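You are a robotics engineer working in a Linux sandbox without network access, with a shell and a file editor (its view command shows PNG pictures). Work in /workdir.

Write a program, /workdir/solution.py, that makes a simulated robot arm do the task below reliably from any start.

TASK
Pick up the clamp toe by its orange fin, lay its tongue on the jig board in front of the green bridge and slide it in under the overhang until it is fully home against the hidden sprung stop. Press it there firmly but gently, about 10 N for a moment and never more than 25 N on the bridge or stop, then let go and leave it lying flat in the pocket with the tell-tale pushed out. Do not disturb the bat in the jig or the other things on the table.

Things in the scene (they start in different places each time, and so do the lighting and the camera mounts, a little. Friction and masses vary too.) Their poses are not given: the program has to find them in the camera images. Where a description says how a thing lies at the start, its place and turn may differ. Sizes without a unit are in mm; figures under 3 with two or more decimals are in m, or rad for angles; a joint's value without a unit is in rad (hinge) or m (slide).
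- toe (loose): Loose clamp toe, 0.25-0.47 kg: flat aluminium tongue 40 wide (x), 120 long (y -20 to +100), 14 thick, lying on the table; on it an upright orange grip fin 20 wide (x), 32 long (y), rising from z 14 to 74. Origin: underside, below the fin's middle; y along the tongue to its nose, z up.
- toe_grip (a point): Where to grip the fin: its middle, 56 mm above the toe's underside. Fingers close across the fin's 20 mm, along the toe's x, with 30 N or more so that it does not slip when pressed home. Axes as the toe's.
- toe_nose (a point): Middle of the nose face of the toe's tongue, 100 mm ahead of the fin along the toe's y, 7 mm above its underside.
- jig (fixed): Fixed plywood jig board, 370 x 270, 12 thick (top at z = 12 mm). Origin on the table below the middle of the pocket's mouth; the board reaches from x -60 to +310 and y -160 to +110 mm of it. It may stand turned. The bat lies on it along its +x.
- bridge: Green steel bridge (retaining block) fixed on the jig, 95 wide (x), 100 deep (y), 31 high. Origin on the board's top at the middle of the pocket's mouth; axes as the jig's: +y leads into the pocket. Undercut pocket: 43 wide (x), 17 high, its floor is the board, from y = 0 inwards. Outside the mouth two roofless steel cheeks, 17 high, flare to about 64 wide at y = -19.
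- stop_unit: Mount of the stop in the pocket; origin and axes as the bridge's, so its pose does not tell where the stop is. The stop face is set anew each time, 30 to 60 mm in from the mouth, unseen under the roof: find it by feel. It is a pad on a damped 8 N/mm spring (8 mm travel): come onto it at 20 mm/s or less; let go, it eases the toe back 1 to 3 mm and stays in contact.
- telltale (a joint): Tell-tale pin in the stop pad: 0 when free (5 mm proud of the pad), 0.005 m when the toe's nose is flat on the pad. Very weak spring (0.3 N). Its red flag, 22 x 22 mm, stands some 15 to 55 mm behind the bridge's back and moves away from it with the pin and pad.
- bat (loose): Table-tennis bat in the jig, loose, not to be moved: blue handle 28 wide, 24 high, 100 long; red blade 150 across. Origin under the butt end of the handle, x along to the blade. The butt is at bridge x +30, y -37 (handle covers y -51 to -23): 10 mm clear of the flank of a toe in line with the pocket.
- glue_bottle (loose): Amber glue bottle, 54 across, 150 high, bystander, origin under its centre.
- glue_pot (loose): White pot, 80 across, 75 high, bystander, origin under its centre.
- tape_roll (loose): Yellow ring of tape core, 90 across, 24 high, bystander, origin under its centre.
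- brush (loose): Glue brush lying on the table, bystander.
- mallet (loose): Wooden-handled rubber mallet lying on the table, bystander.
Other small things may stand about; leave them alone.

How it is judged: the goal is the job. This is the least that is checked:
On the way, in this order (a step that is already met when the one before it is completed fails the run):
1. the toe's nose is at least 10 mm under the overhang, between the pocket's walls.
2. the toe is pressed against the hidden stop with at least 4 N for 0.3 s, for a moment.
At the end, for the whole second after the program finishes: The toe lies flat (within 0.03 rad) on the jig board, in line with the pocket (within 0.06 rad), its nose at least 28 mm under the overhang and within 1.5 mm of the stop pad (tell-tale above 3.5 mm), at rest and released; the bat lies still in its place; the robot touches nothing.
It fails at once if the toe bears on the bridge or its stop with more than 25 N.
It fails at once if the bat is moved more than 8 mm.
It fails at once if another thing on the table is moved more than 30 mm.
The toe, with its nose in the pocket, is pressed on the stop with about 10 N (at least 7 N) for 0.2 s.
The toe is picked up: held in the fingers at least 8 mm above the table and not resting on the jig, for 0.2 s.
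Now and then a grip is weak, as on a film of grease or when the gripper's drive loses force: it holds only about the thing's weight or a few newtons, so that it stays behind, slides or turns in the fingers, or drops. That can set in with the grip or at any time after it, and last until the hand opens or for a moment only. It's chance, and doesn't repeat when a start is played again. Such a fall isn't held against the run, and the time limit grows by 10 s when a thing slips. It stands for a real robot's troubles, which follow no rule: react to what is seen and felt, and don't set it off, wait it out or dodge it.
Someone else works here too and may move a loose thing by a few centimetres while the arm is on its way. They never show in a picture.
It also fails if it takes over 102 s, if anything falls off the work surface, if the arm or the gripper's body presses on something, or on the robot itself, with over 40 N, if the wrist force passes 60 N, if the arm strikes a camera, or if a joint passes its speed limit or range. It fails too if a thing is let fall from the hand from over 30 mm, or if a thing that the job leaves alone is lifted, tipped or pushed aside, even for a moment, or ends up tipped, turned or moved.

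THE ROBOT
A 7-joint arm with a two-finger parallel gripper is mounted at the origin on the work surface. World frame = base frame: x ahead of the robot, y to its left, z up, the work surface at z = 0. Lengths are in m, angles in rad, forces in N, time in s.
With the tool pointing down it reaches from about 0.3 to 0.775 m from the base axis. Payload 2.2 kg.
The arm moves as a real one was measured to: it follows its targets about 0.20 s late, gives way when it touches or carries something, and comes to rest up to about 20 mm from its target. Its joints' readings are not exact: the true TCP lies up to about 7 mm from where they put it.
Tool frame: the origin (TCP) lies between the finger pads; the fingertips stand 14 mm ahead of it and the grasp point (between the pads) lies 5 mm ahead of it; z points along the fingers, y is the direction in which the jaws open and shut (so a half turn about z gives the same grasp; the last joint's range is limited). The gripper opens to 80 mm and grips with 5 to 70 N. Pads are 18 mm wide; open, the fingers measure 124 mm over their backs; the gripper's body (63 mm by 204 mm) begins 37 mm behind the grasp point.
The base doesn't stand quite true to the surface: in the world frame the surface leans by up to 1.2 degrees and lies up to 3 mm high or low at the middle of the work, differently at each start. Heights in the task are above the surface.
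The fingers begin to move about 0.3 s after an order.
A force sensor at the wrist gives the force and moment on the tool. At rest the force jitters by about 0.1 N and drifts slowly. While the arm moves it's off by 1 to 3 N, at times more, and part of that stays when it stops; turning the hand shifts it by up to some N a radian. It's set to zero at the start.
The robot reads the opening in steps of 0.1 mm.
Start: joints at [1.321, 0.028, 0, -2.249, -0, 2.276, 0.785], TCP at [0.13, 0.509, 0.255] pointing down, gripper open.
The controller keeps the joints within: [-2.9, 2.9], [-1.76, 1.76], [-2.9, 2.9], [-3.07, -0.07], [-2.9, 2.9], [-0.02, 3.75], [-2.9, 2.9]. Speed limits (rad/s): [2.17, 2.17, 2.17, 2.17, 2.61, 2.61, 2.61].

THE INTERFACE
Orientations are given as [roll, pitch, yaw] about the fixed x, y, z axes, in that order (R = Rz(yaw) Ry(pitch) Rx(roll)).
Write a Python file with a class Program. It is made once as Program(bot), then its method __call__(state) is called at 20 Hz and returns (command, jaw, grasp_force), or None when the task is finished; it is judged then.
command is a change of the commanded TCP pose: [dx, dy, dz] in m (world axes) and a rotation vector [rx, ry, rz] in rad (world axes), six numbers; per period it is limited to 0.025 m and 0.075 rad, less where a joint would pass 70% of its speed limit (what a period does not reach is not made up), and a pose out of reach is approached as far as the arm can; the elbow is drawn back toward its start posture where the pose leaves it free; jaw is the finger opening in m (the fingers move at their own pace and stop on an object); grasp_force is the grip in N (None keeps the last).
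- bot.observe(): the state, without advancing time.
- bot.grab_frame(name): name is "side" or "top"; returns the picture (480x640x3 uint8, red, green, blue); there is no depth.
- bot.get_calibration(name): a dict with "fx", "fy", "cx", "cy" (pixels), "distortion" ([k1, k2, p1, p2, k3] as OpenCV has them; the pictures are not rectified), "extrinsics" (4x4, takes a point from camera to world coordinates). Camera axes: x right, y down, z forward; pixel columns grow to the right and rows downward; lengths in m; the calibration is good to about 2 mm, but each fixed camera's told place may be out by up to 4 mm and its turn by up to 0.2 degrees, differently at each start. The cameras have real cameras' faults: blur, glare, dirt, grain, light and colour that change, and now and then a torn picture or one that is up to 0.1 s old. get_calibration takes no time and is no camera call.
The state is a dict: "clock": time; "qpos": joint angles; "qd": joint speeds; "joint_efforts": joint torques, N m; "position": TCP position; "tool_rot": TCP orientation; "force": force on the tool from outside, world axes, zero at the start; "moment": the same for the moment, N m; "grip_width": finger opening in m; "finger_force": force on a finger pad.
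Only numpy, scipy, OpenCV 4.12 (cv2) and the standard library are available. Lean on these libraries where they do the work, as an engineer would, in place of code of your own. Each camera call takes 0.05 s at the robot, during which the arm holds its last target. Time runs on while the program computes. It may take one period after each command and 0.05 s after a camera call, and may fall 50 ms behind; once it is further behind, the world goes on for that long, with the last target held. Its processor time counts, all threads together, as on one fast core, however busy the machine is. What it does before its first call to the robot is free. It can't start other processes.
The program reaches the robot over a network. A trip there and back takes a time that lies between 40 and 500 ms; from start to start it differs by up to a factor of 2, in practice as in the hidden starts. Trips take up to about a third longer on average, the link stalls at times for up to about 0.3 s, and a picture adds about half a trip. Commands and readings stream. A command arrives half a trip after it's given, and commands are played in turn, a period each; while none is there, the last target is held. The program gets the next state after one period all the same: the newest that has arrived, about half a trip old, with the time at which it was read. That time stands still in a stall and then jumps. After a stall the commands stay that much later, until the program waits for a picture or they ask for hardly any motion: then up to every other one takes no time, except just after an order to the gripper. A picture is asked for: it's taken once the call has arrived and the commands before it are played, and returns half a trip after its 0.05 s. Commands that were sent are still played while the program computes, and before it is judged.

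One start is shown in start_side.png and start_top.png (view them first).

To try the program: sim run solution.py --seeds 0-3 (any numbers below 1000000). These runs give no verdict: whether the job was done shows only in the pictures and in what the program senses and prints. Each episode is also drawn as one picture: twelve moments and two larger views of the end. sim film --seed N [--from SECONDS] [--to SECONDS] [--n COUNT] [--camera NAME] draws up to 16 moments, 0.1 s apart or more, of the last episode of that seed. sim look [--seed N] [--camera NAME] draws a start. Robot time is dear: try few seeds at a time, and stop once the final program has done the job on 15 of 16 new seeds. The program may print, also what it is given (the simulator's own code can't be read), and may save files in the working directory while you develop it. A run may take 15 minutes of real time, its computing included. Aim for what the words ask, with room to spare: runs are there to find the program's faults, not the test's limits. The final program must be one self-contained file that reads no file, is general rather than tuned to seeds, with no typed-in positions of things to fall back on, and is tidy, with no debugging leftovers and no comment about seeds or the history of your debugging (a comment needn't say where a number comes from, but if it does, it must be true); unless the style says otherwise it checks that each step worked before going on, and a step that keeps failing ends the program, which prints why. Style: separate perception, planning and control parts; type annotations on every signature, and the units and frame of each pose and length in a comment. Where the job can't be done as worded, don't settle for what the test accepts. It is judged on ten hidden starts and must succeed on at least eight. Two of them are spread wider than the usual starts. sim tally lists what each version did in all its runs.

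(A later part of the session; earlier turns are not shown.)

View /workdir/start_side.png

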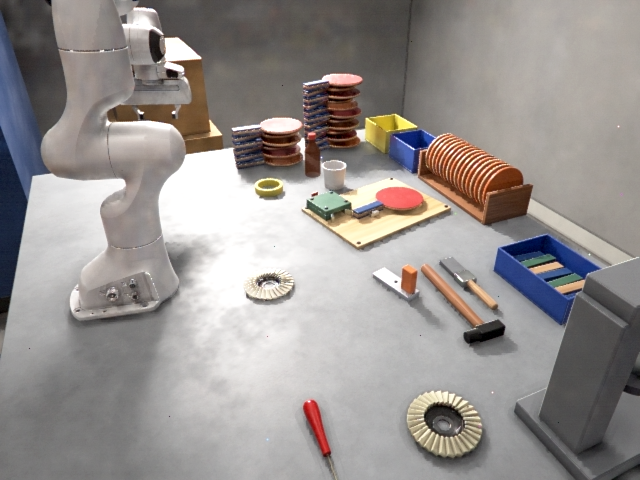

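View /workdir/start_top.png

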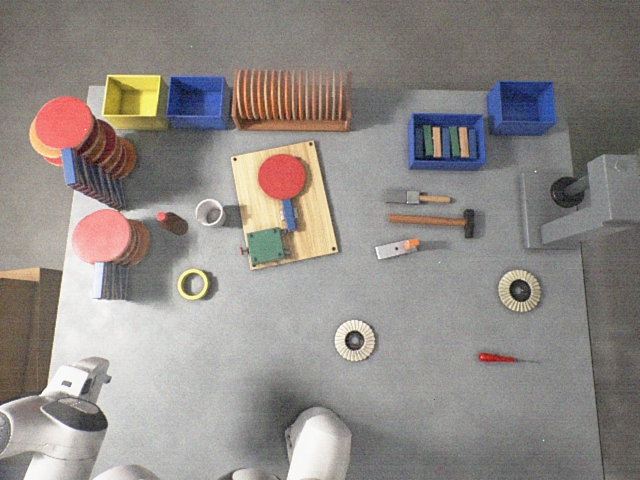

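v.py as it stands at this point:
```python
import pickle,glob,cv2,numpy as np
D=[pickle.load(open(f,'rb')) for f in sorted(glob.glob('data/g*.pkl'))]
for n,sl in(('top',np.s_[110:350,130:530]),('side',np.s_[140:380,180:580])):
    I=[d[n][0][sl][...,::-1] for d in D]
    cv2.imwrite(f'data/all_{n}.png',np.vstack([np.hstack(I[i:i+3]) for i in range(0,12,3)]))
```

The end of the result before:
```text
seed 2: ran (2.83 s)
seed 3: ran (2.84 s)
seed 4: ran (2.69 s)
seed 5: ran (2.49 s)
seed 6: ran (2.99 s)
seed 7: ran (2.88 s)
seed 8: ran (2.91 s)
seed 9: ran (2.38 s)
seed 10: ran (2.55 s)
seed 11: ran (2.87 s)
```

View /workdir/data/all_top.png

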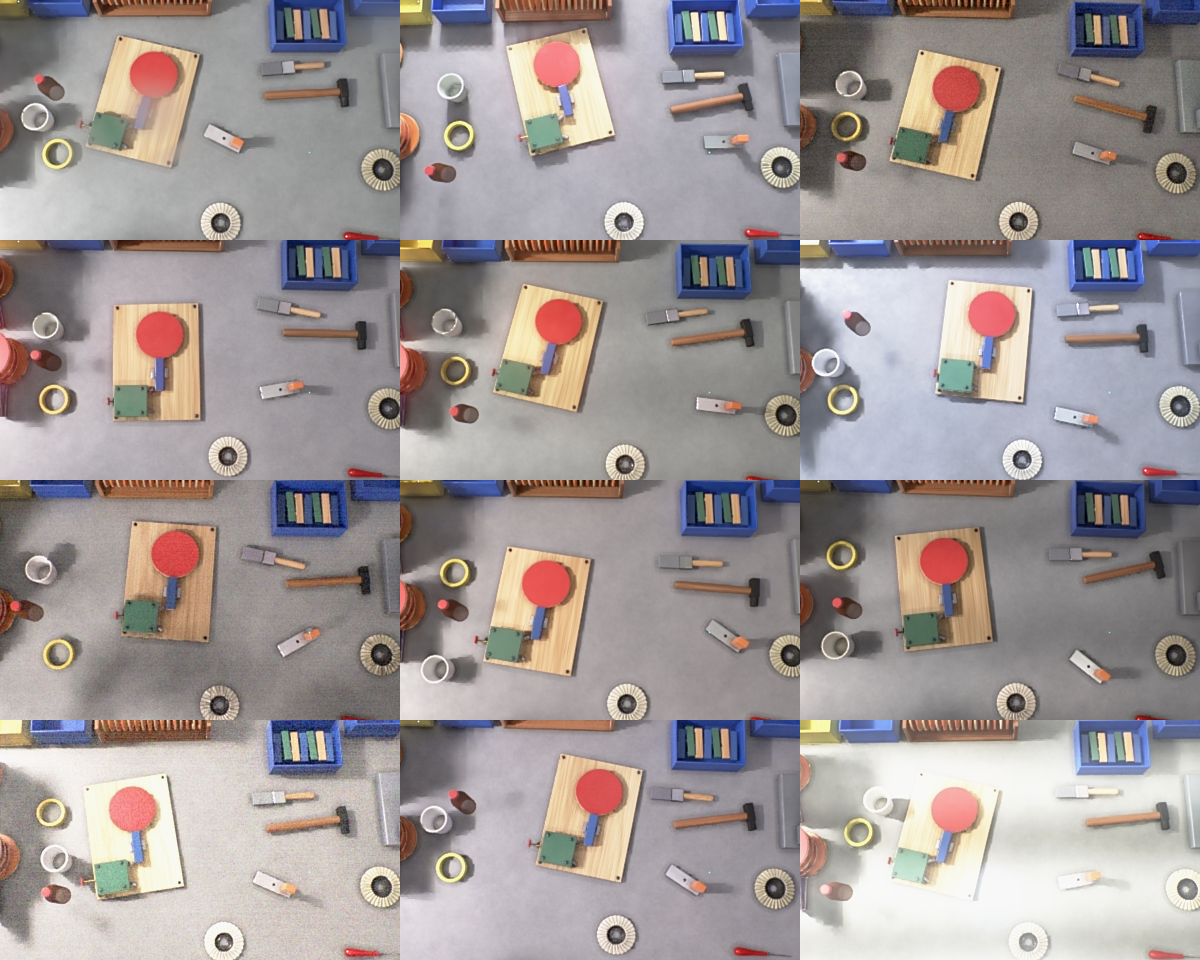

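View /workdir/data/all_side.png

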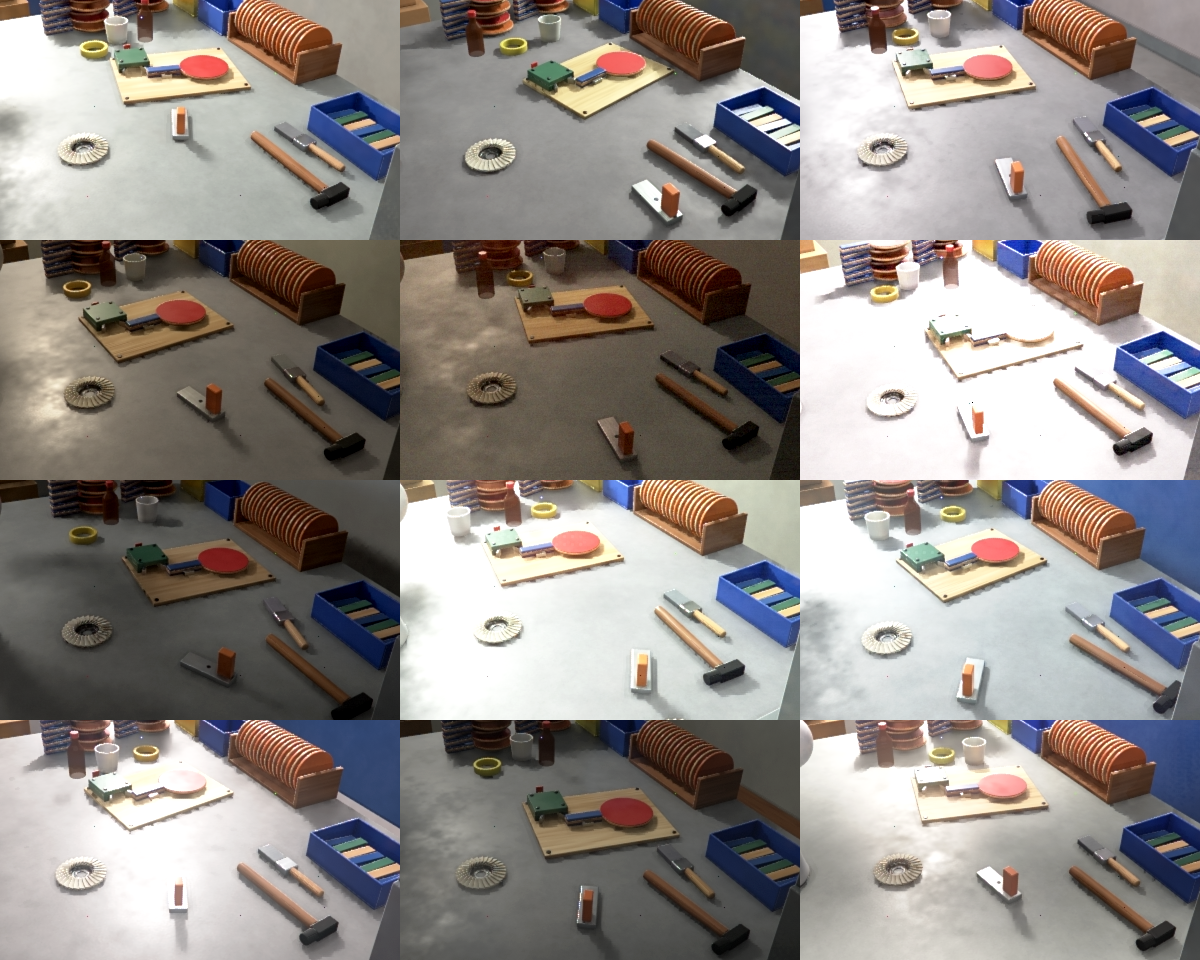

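```bash
cd /workdir; cat > v.py <<'E'
import pickle,glob,cv2,numpy as np
D=[pickle.load(open(f,'rb')) for f in sorted(glob.glob('data/g*.pkl'))]
T=[(225,138),(725,142),(1094,154),(282,388),(718,405),(1076,417),(298,641),(727,636),(1090,666),(275,884),(686,880),(1079,880)]
S=[(180,124),(657,200),(1012,177),(202,402),(617,438),(973,420),(210,667),(640,670),(970,680),(178,895),(588,906),(1000,884)]
rows=[]
for k,d in enumerate(D):
    c=[]
    for n,P,o in(('top',T,(130,110)),('side',S,(180,140))):
        x=P[k][0]%400+o[0];y=P[k][1]%240+o[1]
        c.append(cv2.resize(d[n][0][y-30:y+30,x-33:x+33,::-1],None,fx=4,fy=4,interpolation=cv2.INTER_CUBIC))
    rows.append(np.hstack(c))
cv2.imwrite('data/z.png',np.vstack([np.hstack(rows[i:i+3]) for i in range(0,12,3)]))
E
python3 v.py
```

View /workdir/data/z.png

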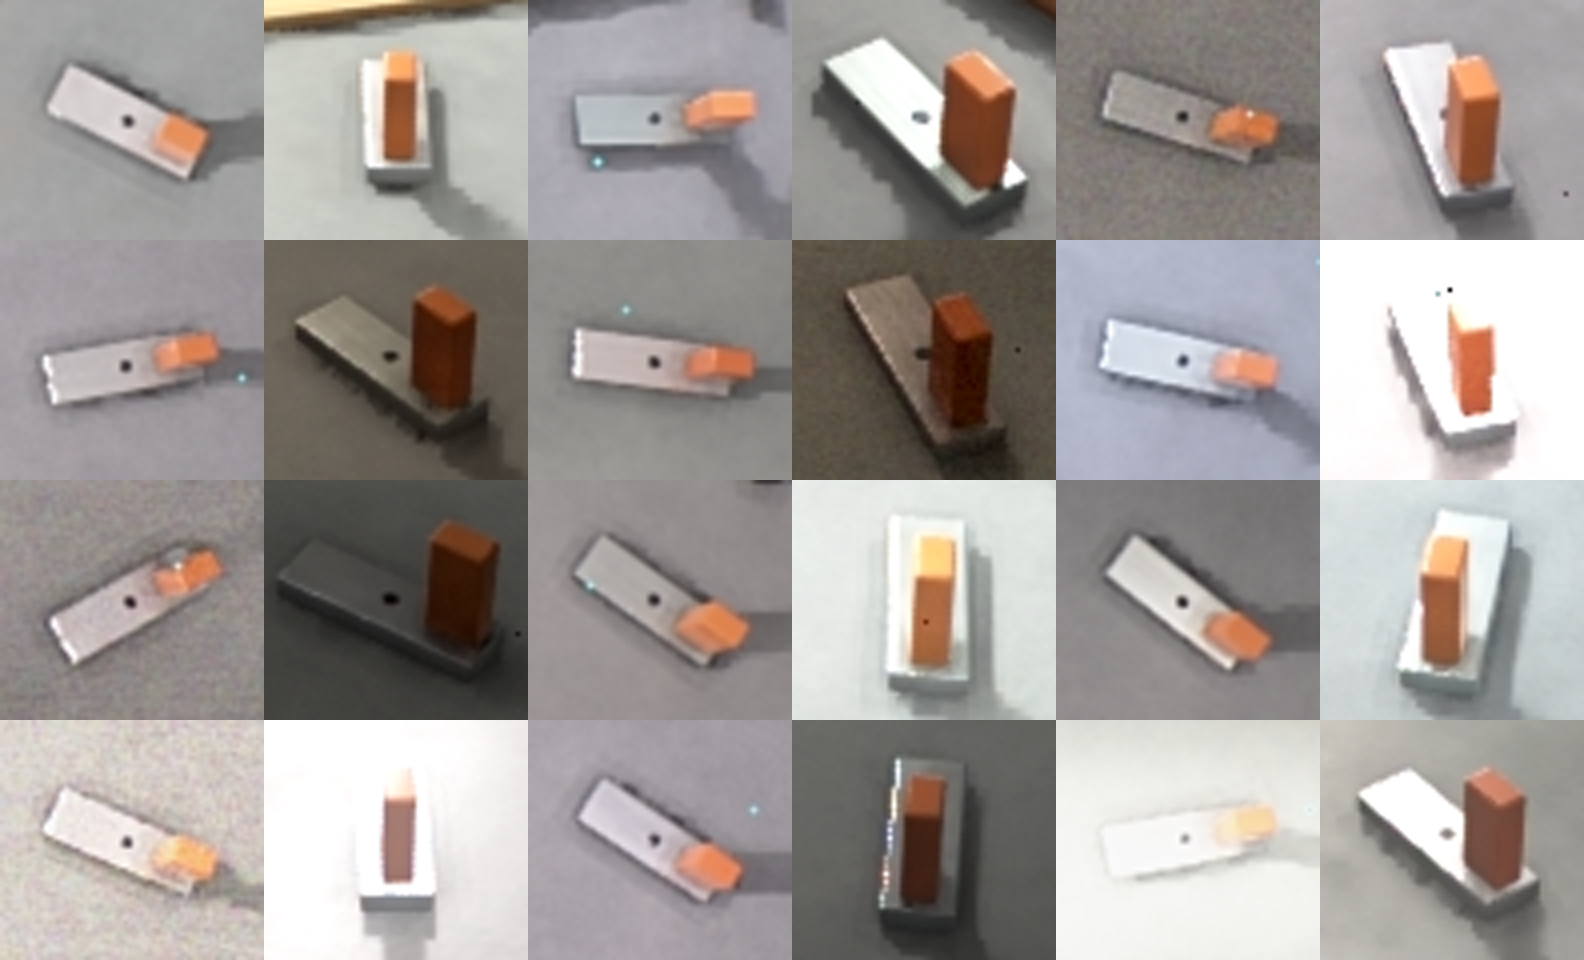

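```bash
cd /workdir; cat > perc.py <<'E'
"""Pick up the clamp toe and slide it home under the bridge.

Units are m, rad, N and s throughout. A pose is a 4x4 matrix that takes points from the
frame it is named after to the world (robot base) frame, unless its comment says otherwise.
"""
from __future__ import annotations

from collections import deque
from dataclasses import dataclass
from typing import Any, Callable, Generator, Optional, Sequence

import cv2
import numpy as np
from scipy.spatial.transform import Rotation

Array = np.ndarray
X, Y, Z = np.eye(3)


# ======================================================================================
# Geometry
# ======================================================================================

def make_pose(position: Sequence[float], rotvec: Sequence[float] = (0.0, 0.0, 0.0)) -> Array:
    """Pose from a position (m) and a rotation vector (rad), both in the parent frame."""
    pose = np.eye(4)
    pose[:3, :3] = cv2.Rodrigues(np.asarray(rotvec, float))[0]
    pose[:3, 3] = position
    return pose


def transform(pose: Array, points: Array) -> Array:
    """Points (..., 3; m) taken from the pose's own frame to its parent frame."""
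    return points @ pose[:3, :3].T + pose[:3, 3]


def relative(frame: Array, pose: Array) -> Array:
    """The world pose `pose`, expressed in the frame whose world pose is `frame`."""
    return np.linalg.inv(frame) @ pose


def rotvec_of(matrix: Array) -> Array:
    """Rotation vector (rad) of a rotation matrix or a pose."""
    return Rotation.from_matrix(matrix[:3, :3]).as_rotvec()


def yaw_of(pose: Array) -> float:
    """Turn (rad) of a pose's x axis about its parent's z axis."""
    return float(np.arctan2(pose[1, 0], pose[0, 0]))


def box(x: Sequence[float], y: Sequence[float], z: Sequence[float]) -> Array:
    """Low and high corner (2x3, m) of a box given by its ranges in mm."""
    return np.array([x, y, z], float).T / 1000.0


# Toe frame: origin on the underside below the fin, y to the nose, z up.
TONGUE = box((-20, 20), (-20, 100), (0, 14))
FIN = box((-10, 10), (-16, 16), (14, 74))
# Bridge frame: origin on the board's top at the middle of the mouth, y into the pocket, z up.
BOARD = box((-60, 310), (-160, 110), (-12, 0))
BRIDGE = box((-47.5, 47.5), (0, 100), (0, 31))
BAT = box((30, 280), (-112, 38), (0, 24))
BOARD_THICKNESS = 0.012  # m


# ======================================================================================
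# Perception
# ======================================================================================

class View:
    """One rectified picture together with the camera that took it."""

    def __init__(self, picture: Array, calibration: dict[str, Any], pose: Array) -> None:
        self.pose = pose  # camera in the world
        self.matrix = np.array([[calibration["fx"], 0.0, calibration["cx"]],
                                [0.0, calibration["fy"], calibration["cy"]], [0.0, 0.0, 1.0]])
        maps = cv2.initUndistortRectifyMap(self.matrix, np.asarray(calibration["distortion"]), None,
                                           self.matrix, picture.shape[1::-1], cv2.CV_32FC1)
        self.image = cv2.remap(picture.astype(np.float32), *maps, cv2.INTER_CUBIC,
                               borderMode=cv2.BORDER_REPLICATE)
        smooth = cv2.GaussianBlur(self.image, (0, 0), 0.9)
        gx, gy = (cv2.Sobel(smooth, cv2.CV_32F, *order, scale=1 / 8) for order in ((1, 0), (0, 1)))
        add = np.ones((1, 3), np.float32)
        xx, yy, xy = (cv2.transform(product, add) for product in (gx * gx, gy * gy, gx * gy))
        self.noise = float(np.sqrt(np.median((xx + yy)[::4, ::4]))) + 0.3  # grey levels per pixel
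        # Edge direction as (cos, sin) of twice its angle, near unit length on any clear edge.
        energy = xx + yy + (2.5 * self.noise) ** 2 + 0.5 * cv2.blur(xx + yy, (9, 9))
        self.direction = cv2.merge([(xx - yy) / energy, 2 * xy / energy])
        red, green, blue = cv2.split(smooth)
        level = red + green + blue + 30.0
        self.orange = (red - 0.5 * (green + blue)) / level
        self.green = (green - 0.75 * red - 0.25 * blue) / level

    def project(self, points: Array, pose: Optional[Array] = None) -> Array:
        """Pixels (..., 2) of world points (..., 3; m), seen from `pose` or the camera's own."""
        pose = self.pose if pose is None else pose
        pixels = (points - pose[:3, 3]) @ (pose[:3, :3] @ self.matrix.T)
        return pixels[..., :2] / pixels[..., 2:]


def sample(image: Array, pixels: Array) -> Array:
    """Interpolated values of an image at a two-dimensional array of pixels."""
    return cv2.remap(image, pixels.astype(np.float32), None, cv2.INTER_LINEAR,
                     borderMode=cv2.BORDER_REPLICATE)


Solid = tuple[Array, Array]  # world pose of a frame, and a box in that frame


def hidden(points: Array, eye: Array, solids: Sequence[Solid]) -> Array:
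    """Which world points (n, 3; m) have one of the solids between them and the eye."""
    blocked = np.zeros(len(points), bool)
    for pose, corners in solids:
        inverse = np.linalg.inv(pose)
        start = transform(inverse, points)
        ray = transform(inverse, eye) - start + 1e-12
        low, high = (corners[0] + 2e-4 - start) / ray, (corners[1] - 2e-4 - start) / ray
        enter, leave = np.minimum(low, high).max(axis=1), np.maximum(low, high).min(axis=1)
        blocked |= (enter < leave) & (leave > 0)
    return blocked


class Shape:
    """A thing made of boxes, whose edges are cut into short pieces for matching."""

    def __init__(self, boxes: Sequence[Array], piece: float, covers: Sequence[Array] = ()) -> None:
        self.boxes = [*boxes, *covers]  # own frame; covers hide edges but are not matched
        pieces, weights = [], []
        for corners in boxes:
            for axis in range(3):
                count = max(1, round((corners[1, axis] - corners[0, axis]) / piece))
                cuts = np.linspace(corners[0, axis] + 0.002, corners[1, axis] - 0.002, count + 1)
                for sides in np.ndindex(2, 2):
                    pick = np.insert(sides, axis, 0)
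                    line = np.tile(corners[pick, range(3)], (count + 1, 1))
                    line[:, axis] = cuts
                    pieces += list(np.stack([line[:-1], line[1:]], axis=1))
                    # Lower edges are blurred by the shadows that start there.
                    weights += [0.35 if axis < 2 and pick[2] == 0 else 1.0] * count
        self.pieces = np.array(pieces)  # (n, 2, 3) end points, own frame
        self.weights = np.array(weights)

    def visible(self, view: View, pose: Array, others: Sequence[Solid]) -> tuple[Array, Array]:
        """The pieces (own frame) that the view shows at this pose, and their weights."""
        ends = transform(pose, self.pieces)
        solids = [(pose, corners) for corners in self.boxes] + list(others)
        blocked = hidden(ends.reshape(-1, 3), view.pose[:3, 3], solids).reshape(-1, 2).any(axis=1)
        length = np.linalg.norm(np.diff(view.project(ends), axis=1)[:, 0], axis=1)
        keep = ~blocked & (length > 2.0)
        return self.pieces[keep], self.weights[keep] * np.minimum(length[keep] / 6.0, 1.0)


TOE_SHAPE = Shape([TONGUE, FIN], 0.02)
JIG_SHAPE = Shape([BOARD, BRIDGE], 0.033, covers=[BAT])


def edge_scores(view: View, shape: Shape, pose: Array, shifts: Array,
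                others: Sequence[Solid] = (), blur: Optional[Array] = None) -> tuple[Array, float]:
    """Summed edge agreement for each world shift (n, 3; m) of the pose, and the weight in view."""
    pieces, weights = shape.visible(view, pose, others)
    if len(pieces) == 0:
        return np.zeros(len(shifts)), 0.0
    ends = view.project(transform(pose, pieces))
    along = ends[:, 1] - ends[:, 0]
    angle = 2 * np.arctan2(along[:, 0], -along[:, 1])
    wanted = weights[:, None] * np.stack([np.cos(angle), np.sin(angle)], axis=1)
    middles = transform(pose, pieces.mean(axis=1))
    found = sample(view.direction if blur is None else blur, view.project(middles + shifts[:, None]))
    return found.reshape(len(shifts), -1) @ wanted.ravel(), float(weights.sum())


def agreement(views: Sequence[View], shape: Shape, pose: Array, others: Sequence[Solid] = ()) -> float:
    """How well (up to about 0.7) the shape's edges at this pose are borne out by the pictures."""
    scores = [edge_scores(view, shape, pose, np.zeros((1, 3)), others) for view in views]
    return float(sum(score[0] for score, _ in scores) / (sum(weight for _, weight in scores) + 1.0))


def grid(*axes: Sequence[float]) -> Array:
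    """All combinations of the given coordinates, one to a row."""
    return np.stack(np.meshgrid(*axes, indexing="ij"), axis=-1).reshape(-1, len(axes))


def search(views: Sequence[View], shape: Shape, poses: Sequence[Array], shifts: Array,
           others: Sequence[Solid] = ()) -> list[tuple[float, Array]]:
    """Score and best-shifted version of each pose, best first; shifts are world vectors (m)."""
    results = []
    for pose in poses:
        scores = [edge_scores(view, shape, pose, shifts, others) for view in views]
        total = sum(score for score, _ in scores) / (sum(weight for _, weight in scores) + 1.0)
        results.append((float(total.max()), make_pose(shifts[total.argmax()]) @ pose))
    return sorted(results, key=lambda result: -result[0])


# Maps fit parameters to the world poses of the shapes and of the cameras.
Layout = Callable[[Array], tuple[list[Array], list[Array]]]


def fit_edges(views: Sequence[View], shapes: Sequence[Shape], layout: Layout, spread: Array,
              others: Sequence[Solid] = (), reaches: Sequence[float] = (2.0, 1.4, 1.0, 0.7, 0.7)
              ) -> tuple[Array, Array]:
    """Parameters (zero beforehand, give or take `spread`) that lay the shapes' edges on the
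    pictures' edges, and their covariance. `reaches` is the search width (pixels) per round."""
    params = np.zeros(len(spread))
    offsets = np.arange(-6.0, 6.01, 0.25)  # pixels across an edge
    steps = np.linspace(0.0, 1.0, 7)[None, :, None, None]
    for reach in reaches:
        now = layout(params)
        nudged = [layout(params + 1e-5 * unit) for unit in np.eye(len(params))]
        rows, gaps, trusts = [np.zeros((0, len(params)))], [np.zeros(0)], [np.zeros(0)]
        for (i, shape), (k, view) in ((s, v) for s in enumerate(shapes) for v in enumerate(views)):
            pieces, weights = shape.visible(view, now[0][i], others)
            if len(pieces) == 0:
                continue
            ends = view.project(transform(now[0][i], pieces), now[1][k])
            along = ends[:, 1] - ends[:, 0]
            normal = along[:, ::-1] * (1, -1) / np.linalg.norm(along, axis=1, keepdims=True)
            pixels = (ends[:, None, None, 0] + steps * along[:, None, None]
                      + offsets[:, None] * normal[:, None, None])
            profile = sample(view.image, pixels.reshape(len(pieces), -1, 2))
            profile = profile.reshape(*pixels.shape[:3], 3).mean(axis=1)
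            slope = np.linalg.norm(profile[:, 4:] - profile[:, :-4], axis=2)
            strength = slope / (slope + 4.0 * view.noise)
            pull = slope * np.exp(-0.5 * (offsets[2:-2] / reach) ** 2)
            peak = np.zeros_like(slope, bool)
            peak[:, 1:-1] = (slope[:, 1:-1] >= slope[:, :-2]) & (slope[:, 1:-1] > slope[:, 2:])
            best = (pull * peak).argmax(axis=1)
            each = np.arange(len(best))
            near = slope ** 2 * (np.abs(np.arange(slope.shape[1]) - best[:, None]) <= 3)
            gaps.append(near @ offsets[2:-2] / (near.sum(axis=1) + 1e-9))
            trusts.append(weights * strength[each, best] ** 2 * peak[each, best])
            middles = pieces.mean(axis=1)
            moved = np.array([view.project(transform(poses[i], middles), cameras[k])
                              for poses, cameras in [now, *nudged]])
            rows.append(((moved[1:] - moved[0]) * normal).sum(axis=2).T / 1e-5)
        jacobian, gap, trust = np.vstack(rows), np.concatenate(gaps), np.concatenate(trusts)
        change = np.zeros(len(params))
        for _ in range(4):
            weight = trust / (1 + ((gap - jacobian @ change) / reach) ** 2) ** 2 / 0.5 ** 2
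            information = jacobian.T @ (weight[:, None] * jacobian) + np.diag(spread ** -2.0)
            change = np.linalg.solve(information, jacobian.T @ (weight * gap) - params / spread ** 2)
        params = params + change
    return params, np.linalg.inv(information)


def fit_pose(views: Sequence[View], shape: Shape, start: Array, spread: Sequence[float],
             others: Sequence[Solid] = ()) -> tuple[Array, Array]:
    """Refined world pose and its covariance; `spread` is x, y, z (m), turns (rad), own frame."""
    def layout(params: Array) -> tuple[list[Array], list[Array]]:
        return [start @ make_pose(params[:3], params[3:])], [view.pose for view in views]

    params, covariance = fit_edges(views, [shape], layout, np.array(spread), others)
    return layout(params)[0][0], covariance


PLAN_CELL = 0.004  # m
PLAN_X, PLAN_Y = np.arange(0.2, 0.8, PLAN_CELL), np.arange(-0.65, 0.55, PLAN_CELL)  # world, in reach


def plan_points(surface: Array, height: float) -> Array:
    """World points (rows, columns, 3; m) that cover the reach, `height` above a plane's pose."""
    points = grid(PLAN_X, PLAN_Y, [0.0]).reshape(len(PLAN_X), len(PLAN_Y), 3)
    points[..., 2] = (height - (points - surface[:3, 3]) @ surface[:3, 2]) / surface[2, 2]
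    return points


def peaks(plan: Array, count: int) -> list[tuple[int, int]]:
    """Cells of the highest local maxima of a plan."""
    cells = np.argwhere(plan >= cv2.dilate(plan, np.ones((11, 11), np.uint8)))
    return [tuple(cell) for cell in cells[np.argsort(-plan[tuple(cells.T)])[:count]]]


def find_jig(top: View, side: View) -> tuple[Array, float]:
    """World pose of the bridge and its edge agreement. Corrects both views' camera poses."""
    points = plan_points(np.eye(4), BOARD_THICKNESS + BRIDGE[1, 2])
    green = sample(top.green, top.project(points))
    plan = cv2.blur(green, (19, 19)) - cv2.blur(green, (45, 45))
    corner = make_pose([0.0, -BRIDGE[1, 1] / 2, -BRIDGE[1, 2]])
    poses = [make_pose(points[cell], yaw * Z) @ corner
             for cell in peaks(plan, 2) for yaw in np.radians(np.arange(-180, 180, 3))]
    span = np.arange(-0.012, 0.0121, 0.003)
    rough = search([top], JIG_SHAPE, poses, grid(span, span, [0.0]))[0][1]
    rough = fit_pose([top], JIG_SHAPE, rough, (0.01, 0.01, 0.004, 0.01, 0.01, 0.05))[0]
    # The cameras disagree by some pixels: take that out before both are fitted together.
    span = np.arange(-0.018, 0.0181, 0.0015)
    seen = search([side], JIG_SHAPE, [rough], grid(span, span, [0.0]) @ side.pose[:3, :3].T)[0][1]
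    told = [top.pose, side.pose]
    side.pose = make_pose(rough[:3, 3] - seen[:3, 3]) @ side.pose
    middle = make_pose([*rough[:2, 3], BOARD_THICKNESS], yaw_of(rough) * Z)
    spread = np.array([0.05, 0.05, 0.003, 0.012, 0.012, 0.2] + 2 * ([0.0025] * 3 + [0.002] * 3))
    nominal = [middle, *told]
    start = np.concatenate([np.r_[step[:3, 3], rotvec_of(step)] for step in
                            map(relative, nominal, [rough, top.pose, side.pose])])

    def layout(params: Array) -> tuple[list[Array], list[Array]]:
        poses = [pose @ make_pose(p[:3], p[3:]) for pose, p in zip(nominal, params.reshape(3, 6))]
        return poses[:1], poses[1:]

    params, _ = fit_edges([top, side], [JIG_SHAPE], layout, spread, start=start)
    (bridge,), (top.pose, side.pose) = layout(params)
    return bridge, agreement([top, side], JIG_SHAPE, bridge)


def fin_colour(view: View, feet: Array, up: Array) -> Array:
    """How much more orange than its surroundings a fin standing at world points `feet` looks."""
    contrast = view.orange - cv2.blur(view.orange, (31, 31))
    return np.mean([np.clip(sample(contrast, view.project(feet + height * up)), -0.05, 0.08)
                    for height in (0.025, 0.04, 0.055, 0.07)], axis=0)


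def find_toe(views: Sequence[View], table: Array) -> tuple[Array, float]:
    """World pose of the toe standing on the table (a plane's pose), and its edge agreement."""
    feet = plan_points(table, 0.0)
    colours = [fin_colour(view, feet, table[:3, 2]) for view in views]
    plan = cv2.blur((np.min(colours, axis=0) + 0.5 * np.mean(colours, axis=0)).astype(np.float32), (3, 3))
    span = np.arange(-0.009, 0.0091, 0.003)
    shifts = grid(span, span, [0.0]) @ table[:3, :3].T
    results = []
    for cell in peaks(plan, 8):
        foot = make_pose(feet[cell], rotvec_of(table))
        poses = [foot @ make_pose([0, 0, 0], yaw * Z) for yaw in np.radians(np.arange(-180, 180, 6))]
        results.append(search(views, TOE_SHAPE, poses, shifts)[0])
    results.sort(key=lambda r: -r[0])
    print(np.round([r[0] for r in results],2))
    pose = fit_pose(views, TOE_SHAPE, results[0][1], (0.01, 0.01, 0.003, 0.005, 0.005, 0.1))[0]
    return pose, agreement(views, TOE_SHAPE, pose)
E
python3 - <<'E'
s=open('/workdir/perc.py').read()
s=s.replace("""reaches: Sequence[float] = (2.0, 1.4, 1.0, 0.7, 0.7)
              ) ->""","""start: Optional[Array] = None
              ) ->""").replace("params = np.zeros(len(spread))\n","params = np.zeros(len(spread)) if start is None else start\n").replace("for reach in reaches:","for reach in (2.0, 1.4, 1.0, 0.7, 0.7):")
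open('/workdir/perc.py','w').write(s)
E
cat > tp.py <<'E'
import pickle,glob,cv2,numpy as np,time
from perc import *
def draw(v,shape,pose,c,r,k,others=()):
    c=np.round(v.project(transform(pose,np.array(c)))).astype(int)
    im=cv2.getRectSubPix(np.clip(v.image,0,255).astype(np.uint8),(2*r[0]+1,2*r[1]+1),tuple(map(float,c)))[...,::-1]
    im=cv2.resize(im,None,fx=k,fy=k,interpolation=cv2.INTER_CUBIC)
    p,w=shape.visible(v,pose,others)
    for e in v.project(transform(pose,p)):
        e=((e-c+r+0.5)*k-0.5)*16
        cv2.line(im,tuple(e[0].astype(int)),tuple(e[1].astype(int)),(255,0,255),1,cv2.LINE_AA,4)
    return im
if __name__=='__main__':
  A=[];B=[]
  np.set_printoptions(precision=1,suppress=True,linewidth=200)
  for f in sorted(glob.glob('data/g*.pkl')):
   d=pickle.load(open(f,'rb'))
   for i in range(len(d['top'])):
    t0=time.process_time()
    V=[View(d[n][i],d['cal'][n],d['cal'][n]['extrinsics']) for n in('top','side')]
    t1=time.process_time()
    b,s=find_jig(*V);t2=time.process_time()
    t,s2=find_toe(V,b@make_pose([0,0,-0.012]));t3=time.process_time()
    r=relative(b,t)
    print(b[:3,3]*1e3,np.degrees(b[:2,2]),'%.1f %.2f'%(np.degrees(yaw_of(b)),s),'toe',t[:3,3]*1e3,'%.1f z%.1f %.2f'%(np.degrees(yaw_of(t)),r[2,3]*1e3+12,s2),'t %.2f %.2f %.2f'%(t1-t0,t2-t1,t3-t2))
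   A.append(np.hstack([draw(v,TOE_SHAPE,t,[0,.03,.03],(32,29),4) for v in V]))
   B.append(np.hstack([draw(v,JIG_SHAPE,b,[0.05,0,0],(43,43),3) for v in V]))
  for n,I in(('z',A),('z2',B)): cv2.imwrite(f'data/{n}.png',np.vstack([np.hstack(I[i:i+3]) for i in range(0,12,3)]))
E
python3 tp.py
```

View /workdir/data/z.png

View /workdir/data/z2.png

```text
[0.5 0.5 0.2 0.2 0.2 0.2 0.2 0.2]
[811.1  62.7  12. ] [ 0.1 -0.4] 165.9 0.22 toe [ 492.6 -148.3   -2.5] -30.6 z-1.2 0.54 t 0.70 0.37 0.67
[0.2 0.2 0.2 0.2 0.2 0.2 0.2 0.2]
[811.1  62.5  12. ] [ 0.1 -0.4] 165.9 0.22 toe [720.6  33.4   1.2] 75.9 z1.3 0.19 t 0.09 0.36 0.67
[0.5 0.5 0.2 0.2 0.2 0.2 0.2 0.2]
[811.2  62.7  11.8] [ 0.1 -0.5] 165.9 0.22 toe [ 491.8 -147.7   -2.7] -26.7 z-1.5 0.55 t 0.10 0.32 0.68
[0.5 0.2 0.2 0.2 0.2 0.2 0.2 0.1]
[811.1  62.3  12. ] [ 0.1 -0.4] 165.9 0.22 toe [ 492.6 -148.8   -2. ] -30.5 z-1.1 0.55 t 0.08 0.37 0.66
[0.2 0.2 0.2 0.2 0.2 0.2 0.2 0.2]
[548.6  90.4   9.2] [ 0.9 -0.1] 12.9 0.67 toe [429.4 464.9   0.6] 65.1 z0.6 0.17 t 0.13 0.35 0.67
[0.2 0.2 0.2 0.2 0.2 0.2 0.2 0.2]
[548.5  90.3   9.3] [ 0.9 -0.1] 12.9 0.67 toe [429.5 464.9   0.4] 64.6 z0.2 0.18 t 0.10 0.36 0.68
[0.6 0.2 0.2 0.2 0.2 0.2 0.2 0.2]
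[548.6  90.4   9.2] [ 0.9 -0.1] 12.9 0.67 toe [ 498.3 -455.5   -2.4] 0.3 z0.8 0.59 t 0.12 0.35 0.63
[0.6 0.6 0.6 0.6 0.6 0.6 0.6 0.2]
[548.5  90.2   9.4] [ 0.9 -0.2] 12.9 0.67 toe [ 498.2 -455.6   -2.3] 0.3 z1.1 0.59 t 0.07 0.34 0.70
[0.6 0.6 0.2 0.2 0.2 0.2 0.2 0.2]
[476.5 178.   12.9] [-0.4 -0.9] -11.7 0.65 toe [ 463.5 -366.4   -7.1] -17.0 z0.8 0.65 t 0.08 0.36 0.58
[0.6 0.5 0.2 0.2 0.2 0.2 0.2 0.2]
[420.8 143.7   8.4] [-0.8 -0.1] 2.4 0.65 toe [ 472.  -299.8   -4.7] 10.6 z-1.5 0.60 t 0.08 0.35 0.66
[0.4 0.4 0.4 0.2 0.2 0.2 0.2 0.2]
[819.3  85.8  17.7] [-0.5 -0.1] 13.3 0.08 toe [ 433.1 -423.8   -4.6] -6.2 z-6.4 0.54 t 0.25 0.33 0.65
[0.5 0.2 0.2 0.2 0.2 0.2 0.1 0.1]
[508.   45.5  11. ] [ 0.1 -0.9] -6.3 0.53 toe [ 374.6 -301.2   -7.9] -13.2 z-1.6 0.53 t 0.09 0.37 0.68
[0.3 0.2 0.2 0.2 0.2 0.2 0.2 0.2]
[517.7  87.8  12.2] [ 0.7 -0.1] -3.5 0.61 toe [551.4 502.6  -0.3] 73.0 z-0.7 0.22 t 0.08 0.37 0.70
[0.6 0.5 0.2 0.2 0.2 0.2 0.2 0.1]
[414.5 217.4  13. ] [-0.4 -0.9] -7.8 0.56 toe [ 441.6 -430.4   -7.1] -34.8 z1.6 0.64 t 0.10 0.44 0.70
[0.6 0.6 0.6 0.6 0.6 0.6 0.2 0.2]
[478.4 137.7   8.9] [ 0.4 -0.1] 8.1 0.63 toe [ 348.1 -355.2   -0.4] -36.1 z2.4 0.68 t 0.33 0.37 0.67
[0.4 0.2 0.2 0.2 0.2 0.2 0.1 0.1]
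[469.6 184.5  11.8] [ 0.6 -0. ] 7.8 0.54 toe [ 413.7 -293.5    0.6] -24.6 z0.3 0.45 t 0.07 0.35 0.58
[0.6 0.6 0.6 0.6 0.6 0.6 0.2 0.1]
[506.6  37.   12.1] [ 0.9 -0.5] -10.2 0.67 toe [ 410.  -342.4   -1.8] -31.9 z-0.5 0.68 t 0.08 0.36 0.62
[0.5 0.3 0.3 0.2 0.2 0.2 0.2 0.2]
[477.5 207.8  11.5] [-0.4  0.3] -13.5 0.46 toe [ 451.  -298.7    2.8] 10.1 z1.1 0.56 t 0.08 0.27 0.50
```

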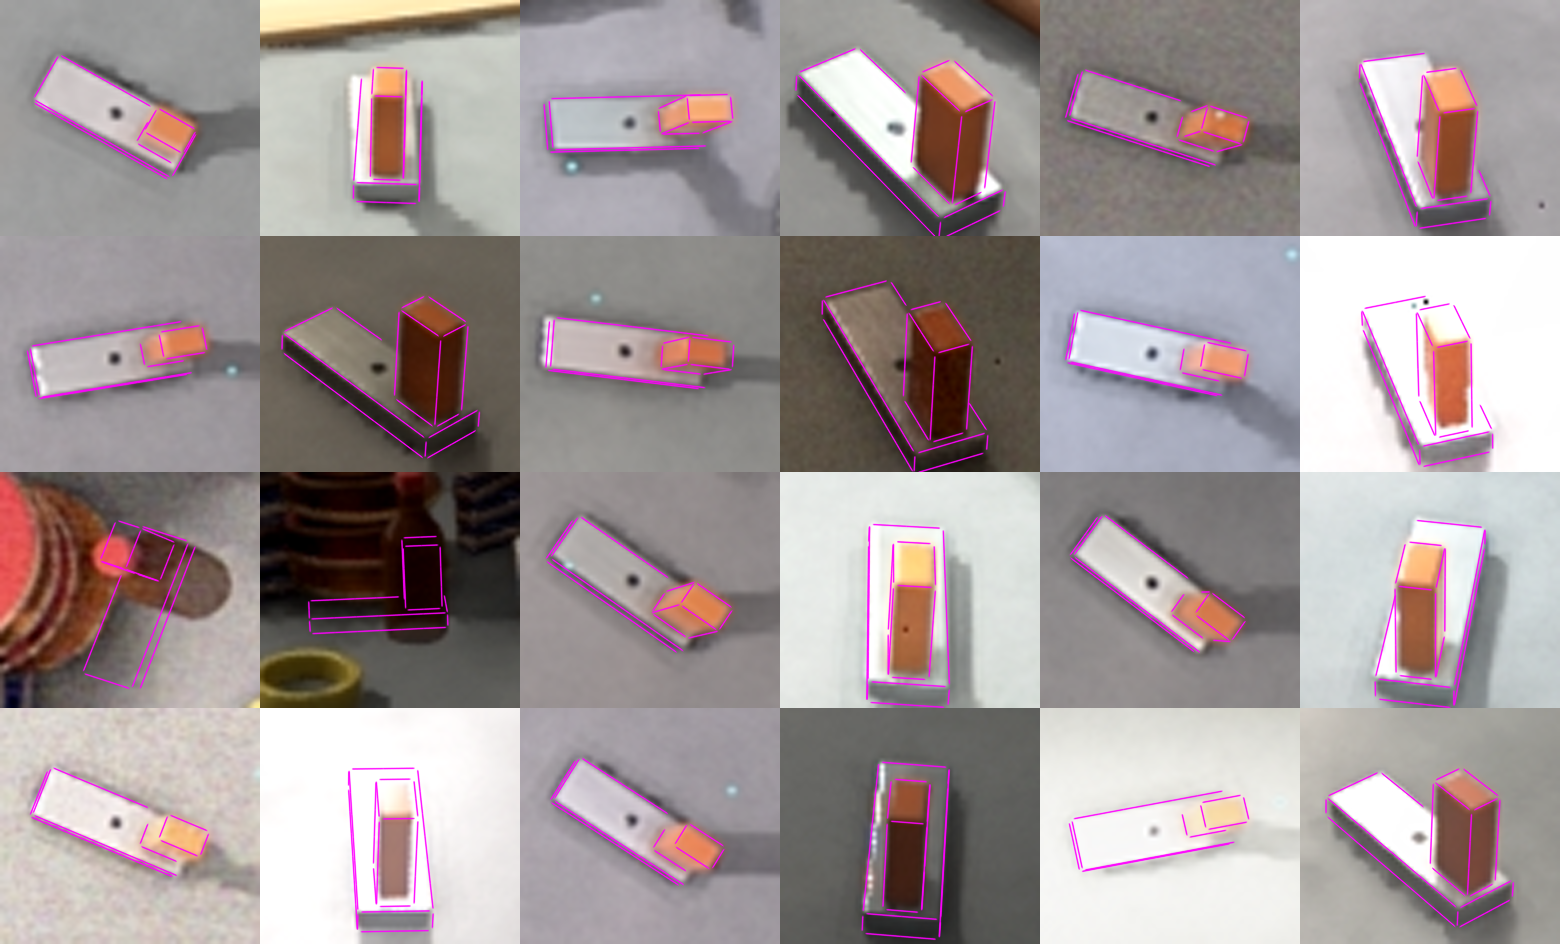

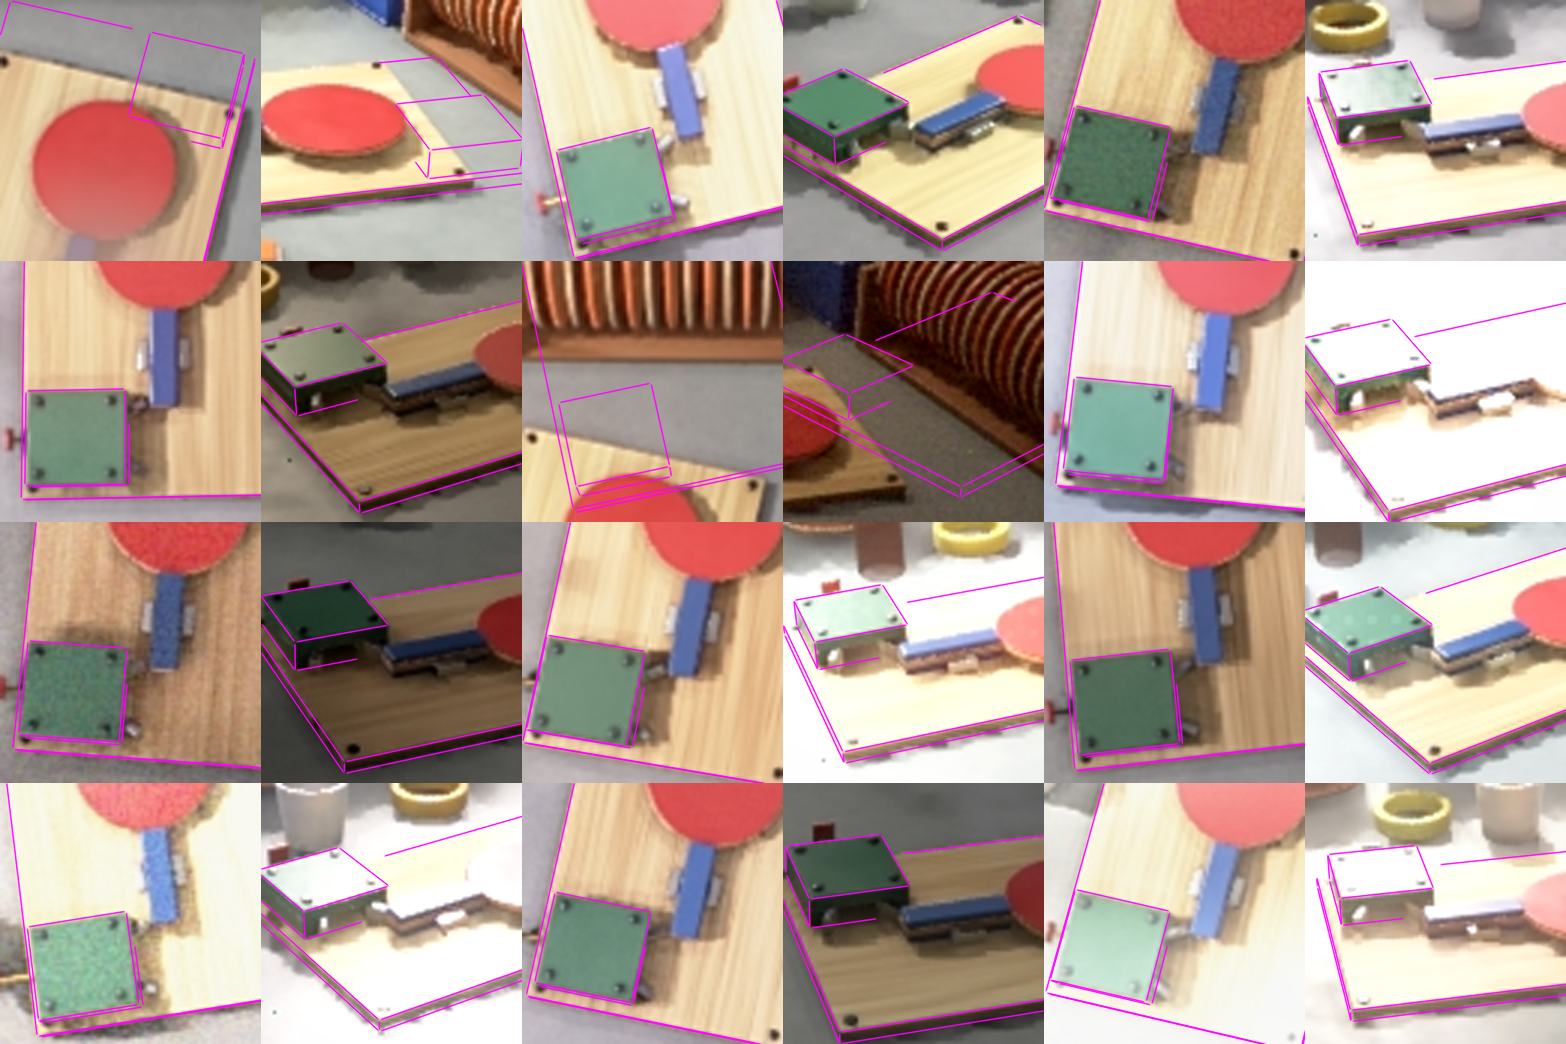

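```bash
cd /workdir; python3 - <<'E'
s=open('perc.py').read()
s=s.replace("""        red, green, blue = cv2.split(smooth)
""","""        grey = np.median(smooth[smooth.shape[0] // 3::8, ::8].reshape(-1, 3), axis=0) + 1.0  # the table
        red, green, blue = cv2.split(smooth * (grey.mean() / grey))
""")
s=s.replace("self.green = (green - 0.75 * red - 0.25 * blue) / level","self.green = np.clip((green - np.maximum(red, blue - 0.03 * level)) / level, 0.0, 0.04)")
a=s.index("def peaks");b=s.index("def find_jig")
s=s[:a]+'''def peaks(plan: Array, count: int) -> list[tuple[int, int]]:
    """Cells of the highest values of a plan, best first and some cells apart."""
    plan, cells = plan.copy(), []
    for _ in range(count):
        row, column = np.unravel_index(plan.argmax(), plan.shape)
        cells.append((int(row), int(column)))
        plan[max(row - 4, 0):row + 5, max(column - 4, 0):column + 5] = -np.inf
    return cells


def best_of(cells: Sequence[tuple[int, int]], match: Callable[[tuple[int, int]], tuple[float, Array]]) -> Array:
    """World pose of the best match at the candidate cells; a clear match ends the search."""
    best = (-np.inf, np.eye(4))
    for n,cell in enumerate(cells):
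        best = max(best, match(cell), key=lambda result: result[0])
        if best[0] > CLEAR_MATCH:
            break
    print(n,round(best[0],2),end=' | ')
    return best[1]


'''+s[b:]
s=s.replace("PLAN_CELL = 0.004","CLEAR_MATCH = 0.42  # edge agreement that clutter does not reach\nPLAN_CELL = 0.004")
a=s.index("    plan = cv2.blur(green");b=s.index("    rough = fit_pose([top]")
s=s[:a]+'''    plan = cv2.blur(green, (23, 23))
    corner = make_pose([0.0, -BRIDGE[1, 1] / 2, -BRIDGE[1, 2]])
    span = np.arange(-0.012, 0.0121, 0.003)

    def match(cell: tuple[int, int]) -> tuple[float, Array]:
        poses = [make_pose(points[cell], yaw * Z) @ corner for yaw in np.radians(np.arange(-180, 180, 2))]
        return search([top], JIG_SHAPE, poses, grid(span, span, [0.0]))[0]

    rough = best_of(peaks(plan, 8), match)
'''+s[b:]
a=s.index("    contrast = view.orange");b=s.index("def find_toe")
s=s[:a]+'''    contrast = cv2.morphologyEx(np.maximum(view.orange, 0.0), cv2.MORPH_TOPHAT, np.ones((1, 25), np.uint8))
    levels = [np.sqrt(sample(contrast, view.project(feet + height * up)))
              for height in (0.025, 0.04, 0.055, 0.07)]
    beyond = np.sqrt(sample(contrast, view.project(feet + 0.11 * up)))
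    return np.mean(levels, axis=0) - (0.7 * beyond if view.pose[2, 2] > -0.8 else 0.0)


'''+s[b:]
a=s.index("    results = []\n    for cell in peaks(plan, 8)")
s=s[:a]+'''
    def match(cell: tuple[int, int]) -> tuple[float, Array]:
        foot = make_pose(feet[cell], rotvec_of(table))
        poses = [foot @ make_pose([0, 0, 0], yaw * Z) for yaw in np.radians(np.arange(-180, 180, 5))]
        return search(views, TOE_SHAPE, poses, shifts)[0]

    pose = fit_pose(views, TOE_SHAPE, best_of(peaks(plan, 30), match), (0.01, 0.01, 0.003, 0.005, 0.005, 0.1))[0]
    return pose, agreement(views, TOE_SHAPE, pose)
'''
s=s.replace("smooth * (grey.mean() / grey)","smooth * (grey.mean() / grey).astype(np.float32)")
open('perc.py','w').write(s)
E
python3 tp.py
```

```text
0 0.68 | 0 0.65 | [521.7 186.7  12.8] [ 0.  -0.7] -14.1 0.66 toe [ 494.2 -149.5   -3.2] -27.1 z-0.1 0.68 t 0.22 0.29 0.14
0 0.68 | 0 0.65 | [521.7 186.7  12.8] [ 0.  -0.7] -14.1 0.66 toe [ 494.2 -149.5   -3.2] -27.1 z-0.1 0.68 t 0.25 0.28 0.13
0 0.68 | 0 0.65 | [521.7 186.7  12.8] [ 0.  -0.7] -14.1 0.66 toe [ 494.2 -149.6   -3.2] -27.1 z-0.0 0.68 t 0.09 0.29 0.14
0 0.68 | 0 0.65 | [521.7 186.7  12.7] [ 0.  -0.7] -14.1 0.66 toe [ 494.2 -149.5   -3.3] -27.1 z-0.0 0.68 t 0.08 0.28 0.14
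0 0.62 | 0 0.54 | [548.6  90.4   9.2] [ 0.9 -0.1] 12.9 0.67 toe [ 498.2 -455.5   -2.3] 0.2 z0.9 0.59 t 0.09 0.28 0.14
0 0.62 | 0 0.54 | [548.5  90.3   9.3] [ 0.9 -0.1] 12.9 0.66 toe [ 498.1 -455.6   -2.3] 0.2 z1.0 0.59 t 0.12 0.28 0.15
0 0.62 | 0 0.55 | [548.5  90.2   9.4] [ 0.9 -0.1] 12.9 0.66 toe [ 498.1 -455.5   -2.2] 0.2 z0.9 0.59 t 0.18 0.28 0.15
0 0.62 | 0 0.54 | [548.5  90.2   9.4] [ 0.9 -0.2] 12.9 0.66 toe [ 498.1 -455.5   -2.2] 0.2 z1.1 0.59 t 0.12 0.27 0.14
0 0.68 | 0 0.61 | [476.5 178.   12.9] [-0.4 -0.9] -11.7 0.65 toe [ 463.4 -366.5   -7. ] -17.1 z0.9 0.65 t 0.08 0.27 0.14
0 0.64 | 0 0.57 | [420.8 143.7   8.4] [-0.8 -0. ] 2.4 0.65 toe [ 472.2 -299.6   -4.9] 10.7 z-1.7 0.60 t 0.07 0.28 0.14
0 0.68 | 0 0.59 | [506.1 194.   10.7] [0.8 0.1] -12.2 0.67 toe [ 434.8 -419.4    0.4] -6.6 z-0.3 0.59 t 0.08 0.28 0.14
0 0.65 | 0 0.51 | [507.9  45.5  11. ] [ 0.1 -0.9] -6.3 0.53 toe [ 374.5 -301.1   -7.9] -13.2 z-1.5 0.53 t 0.08 0.28 0.15
0 0.56 | 0 0.53 | [517.8  87.8  12.2] [ 0.7 -0.1] -3.5 0.61 toe [ 470.8 -373.9   -0.3] 29.1 z-0.4 0.56 t 0.07 0.25 0.14
0 0.69 | 0 0.57 | [414.5 217.4  13. ] [-0.4 -0.9] -7.8 0.56 toe [ 441.7 -430.4   -7.1] -34.7 z1.6 0.64 t 0.09 0.28 0.14
0 0.62 | 0 0.65 | [478.4 137.7   9. ] [ 0.4 -0.1] 8.1 0.63 toe [ 348.1 -355.2   -0.3] -36.2 z2.3 0.68 t 0.09 0.27 0.15
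0 0.57 | 3 0.43 | [469.6 184.4  12. ] [ 0.6 -0. ] 7.8 0.54 toe [ 413.7 -293.5    0.7] -24.6 z0.1 0.45 t 0.09 0.27 0.41
0 0.67 | 0 0.6 | [506.6  37.   12.1] [ 0.9 -0.5] -10.2 0.67 toe [ 410.1 -342.4   -1.8] -31.9 z-0.5 0.68 t 0.09 0.28 0.14
7 0.41 | 0 0.51 | [477.5 207.8  11.5] [-0.4  0.3] -13.5 0.46 toe [ 451.  -298.7    2.8] 10.1 z1.0 0.56 t 0.09 1.78 0.15
```

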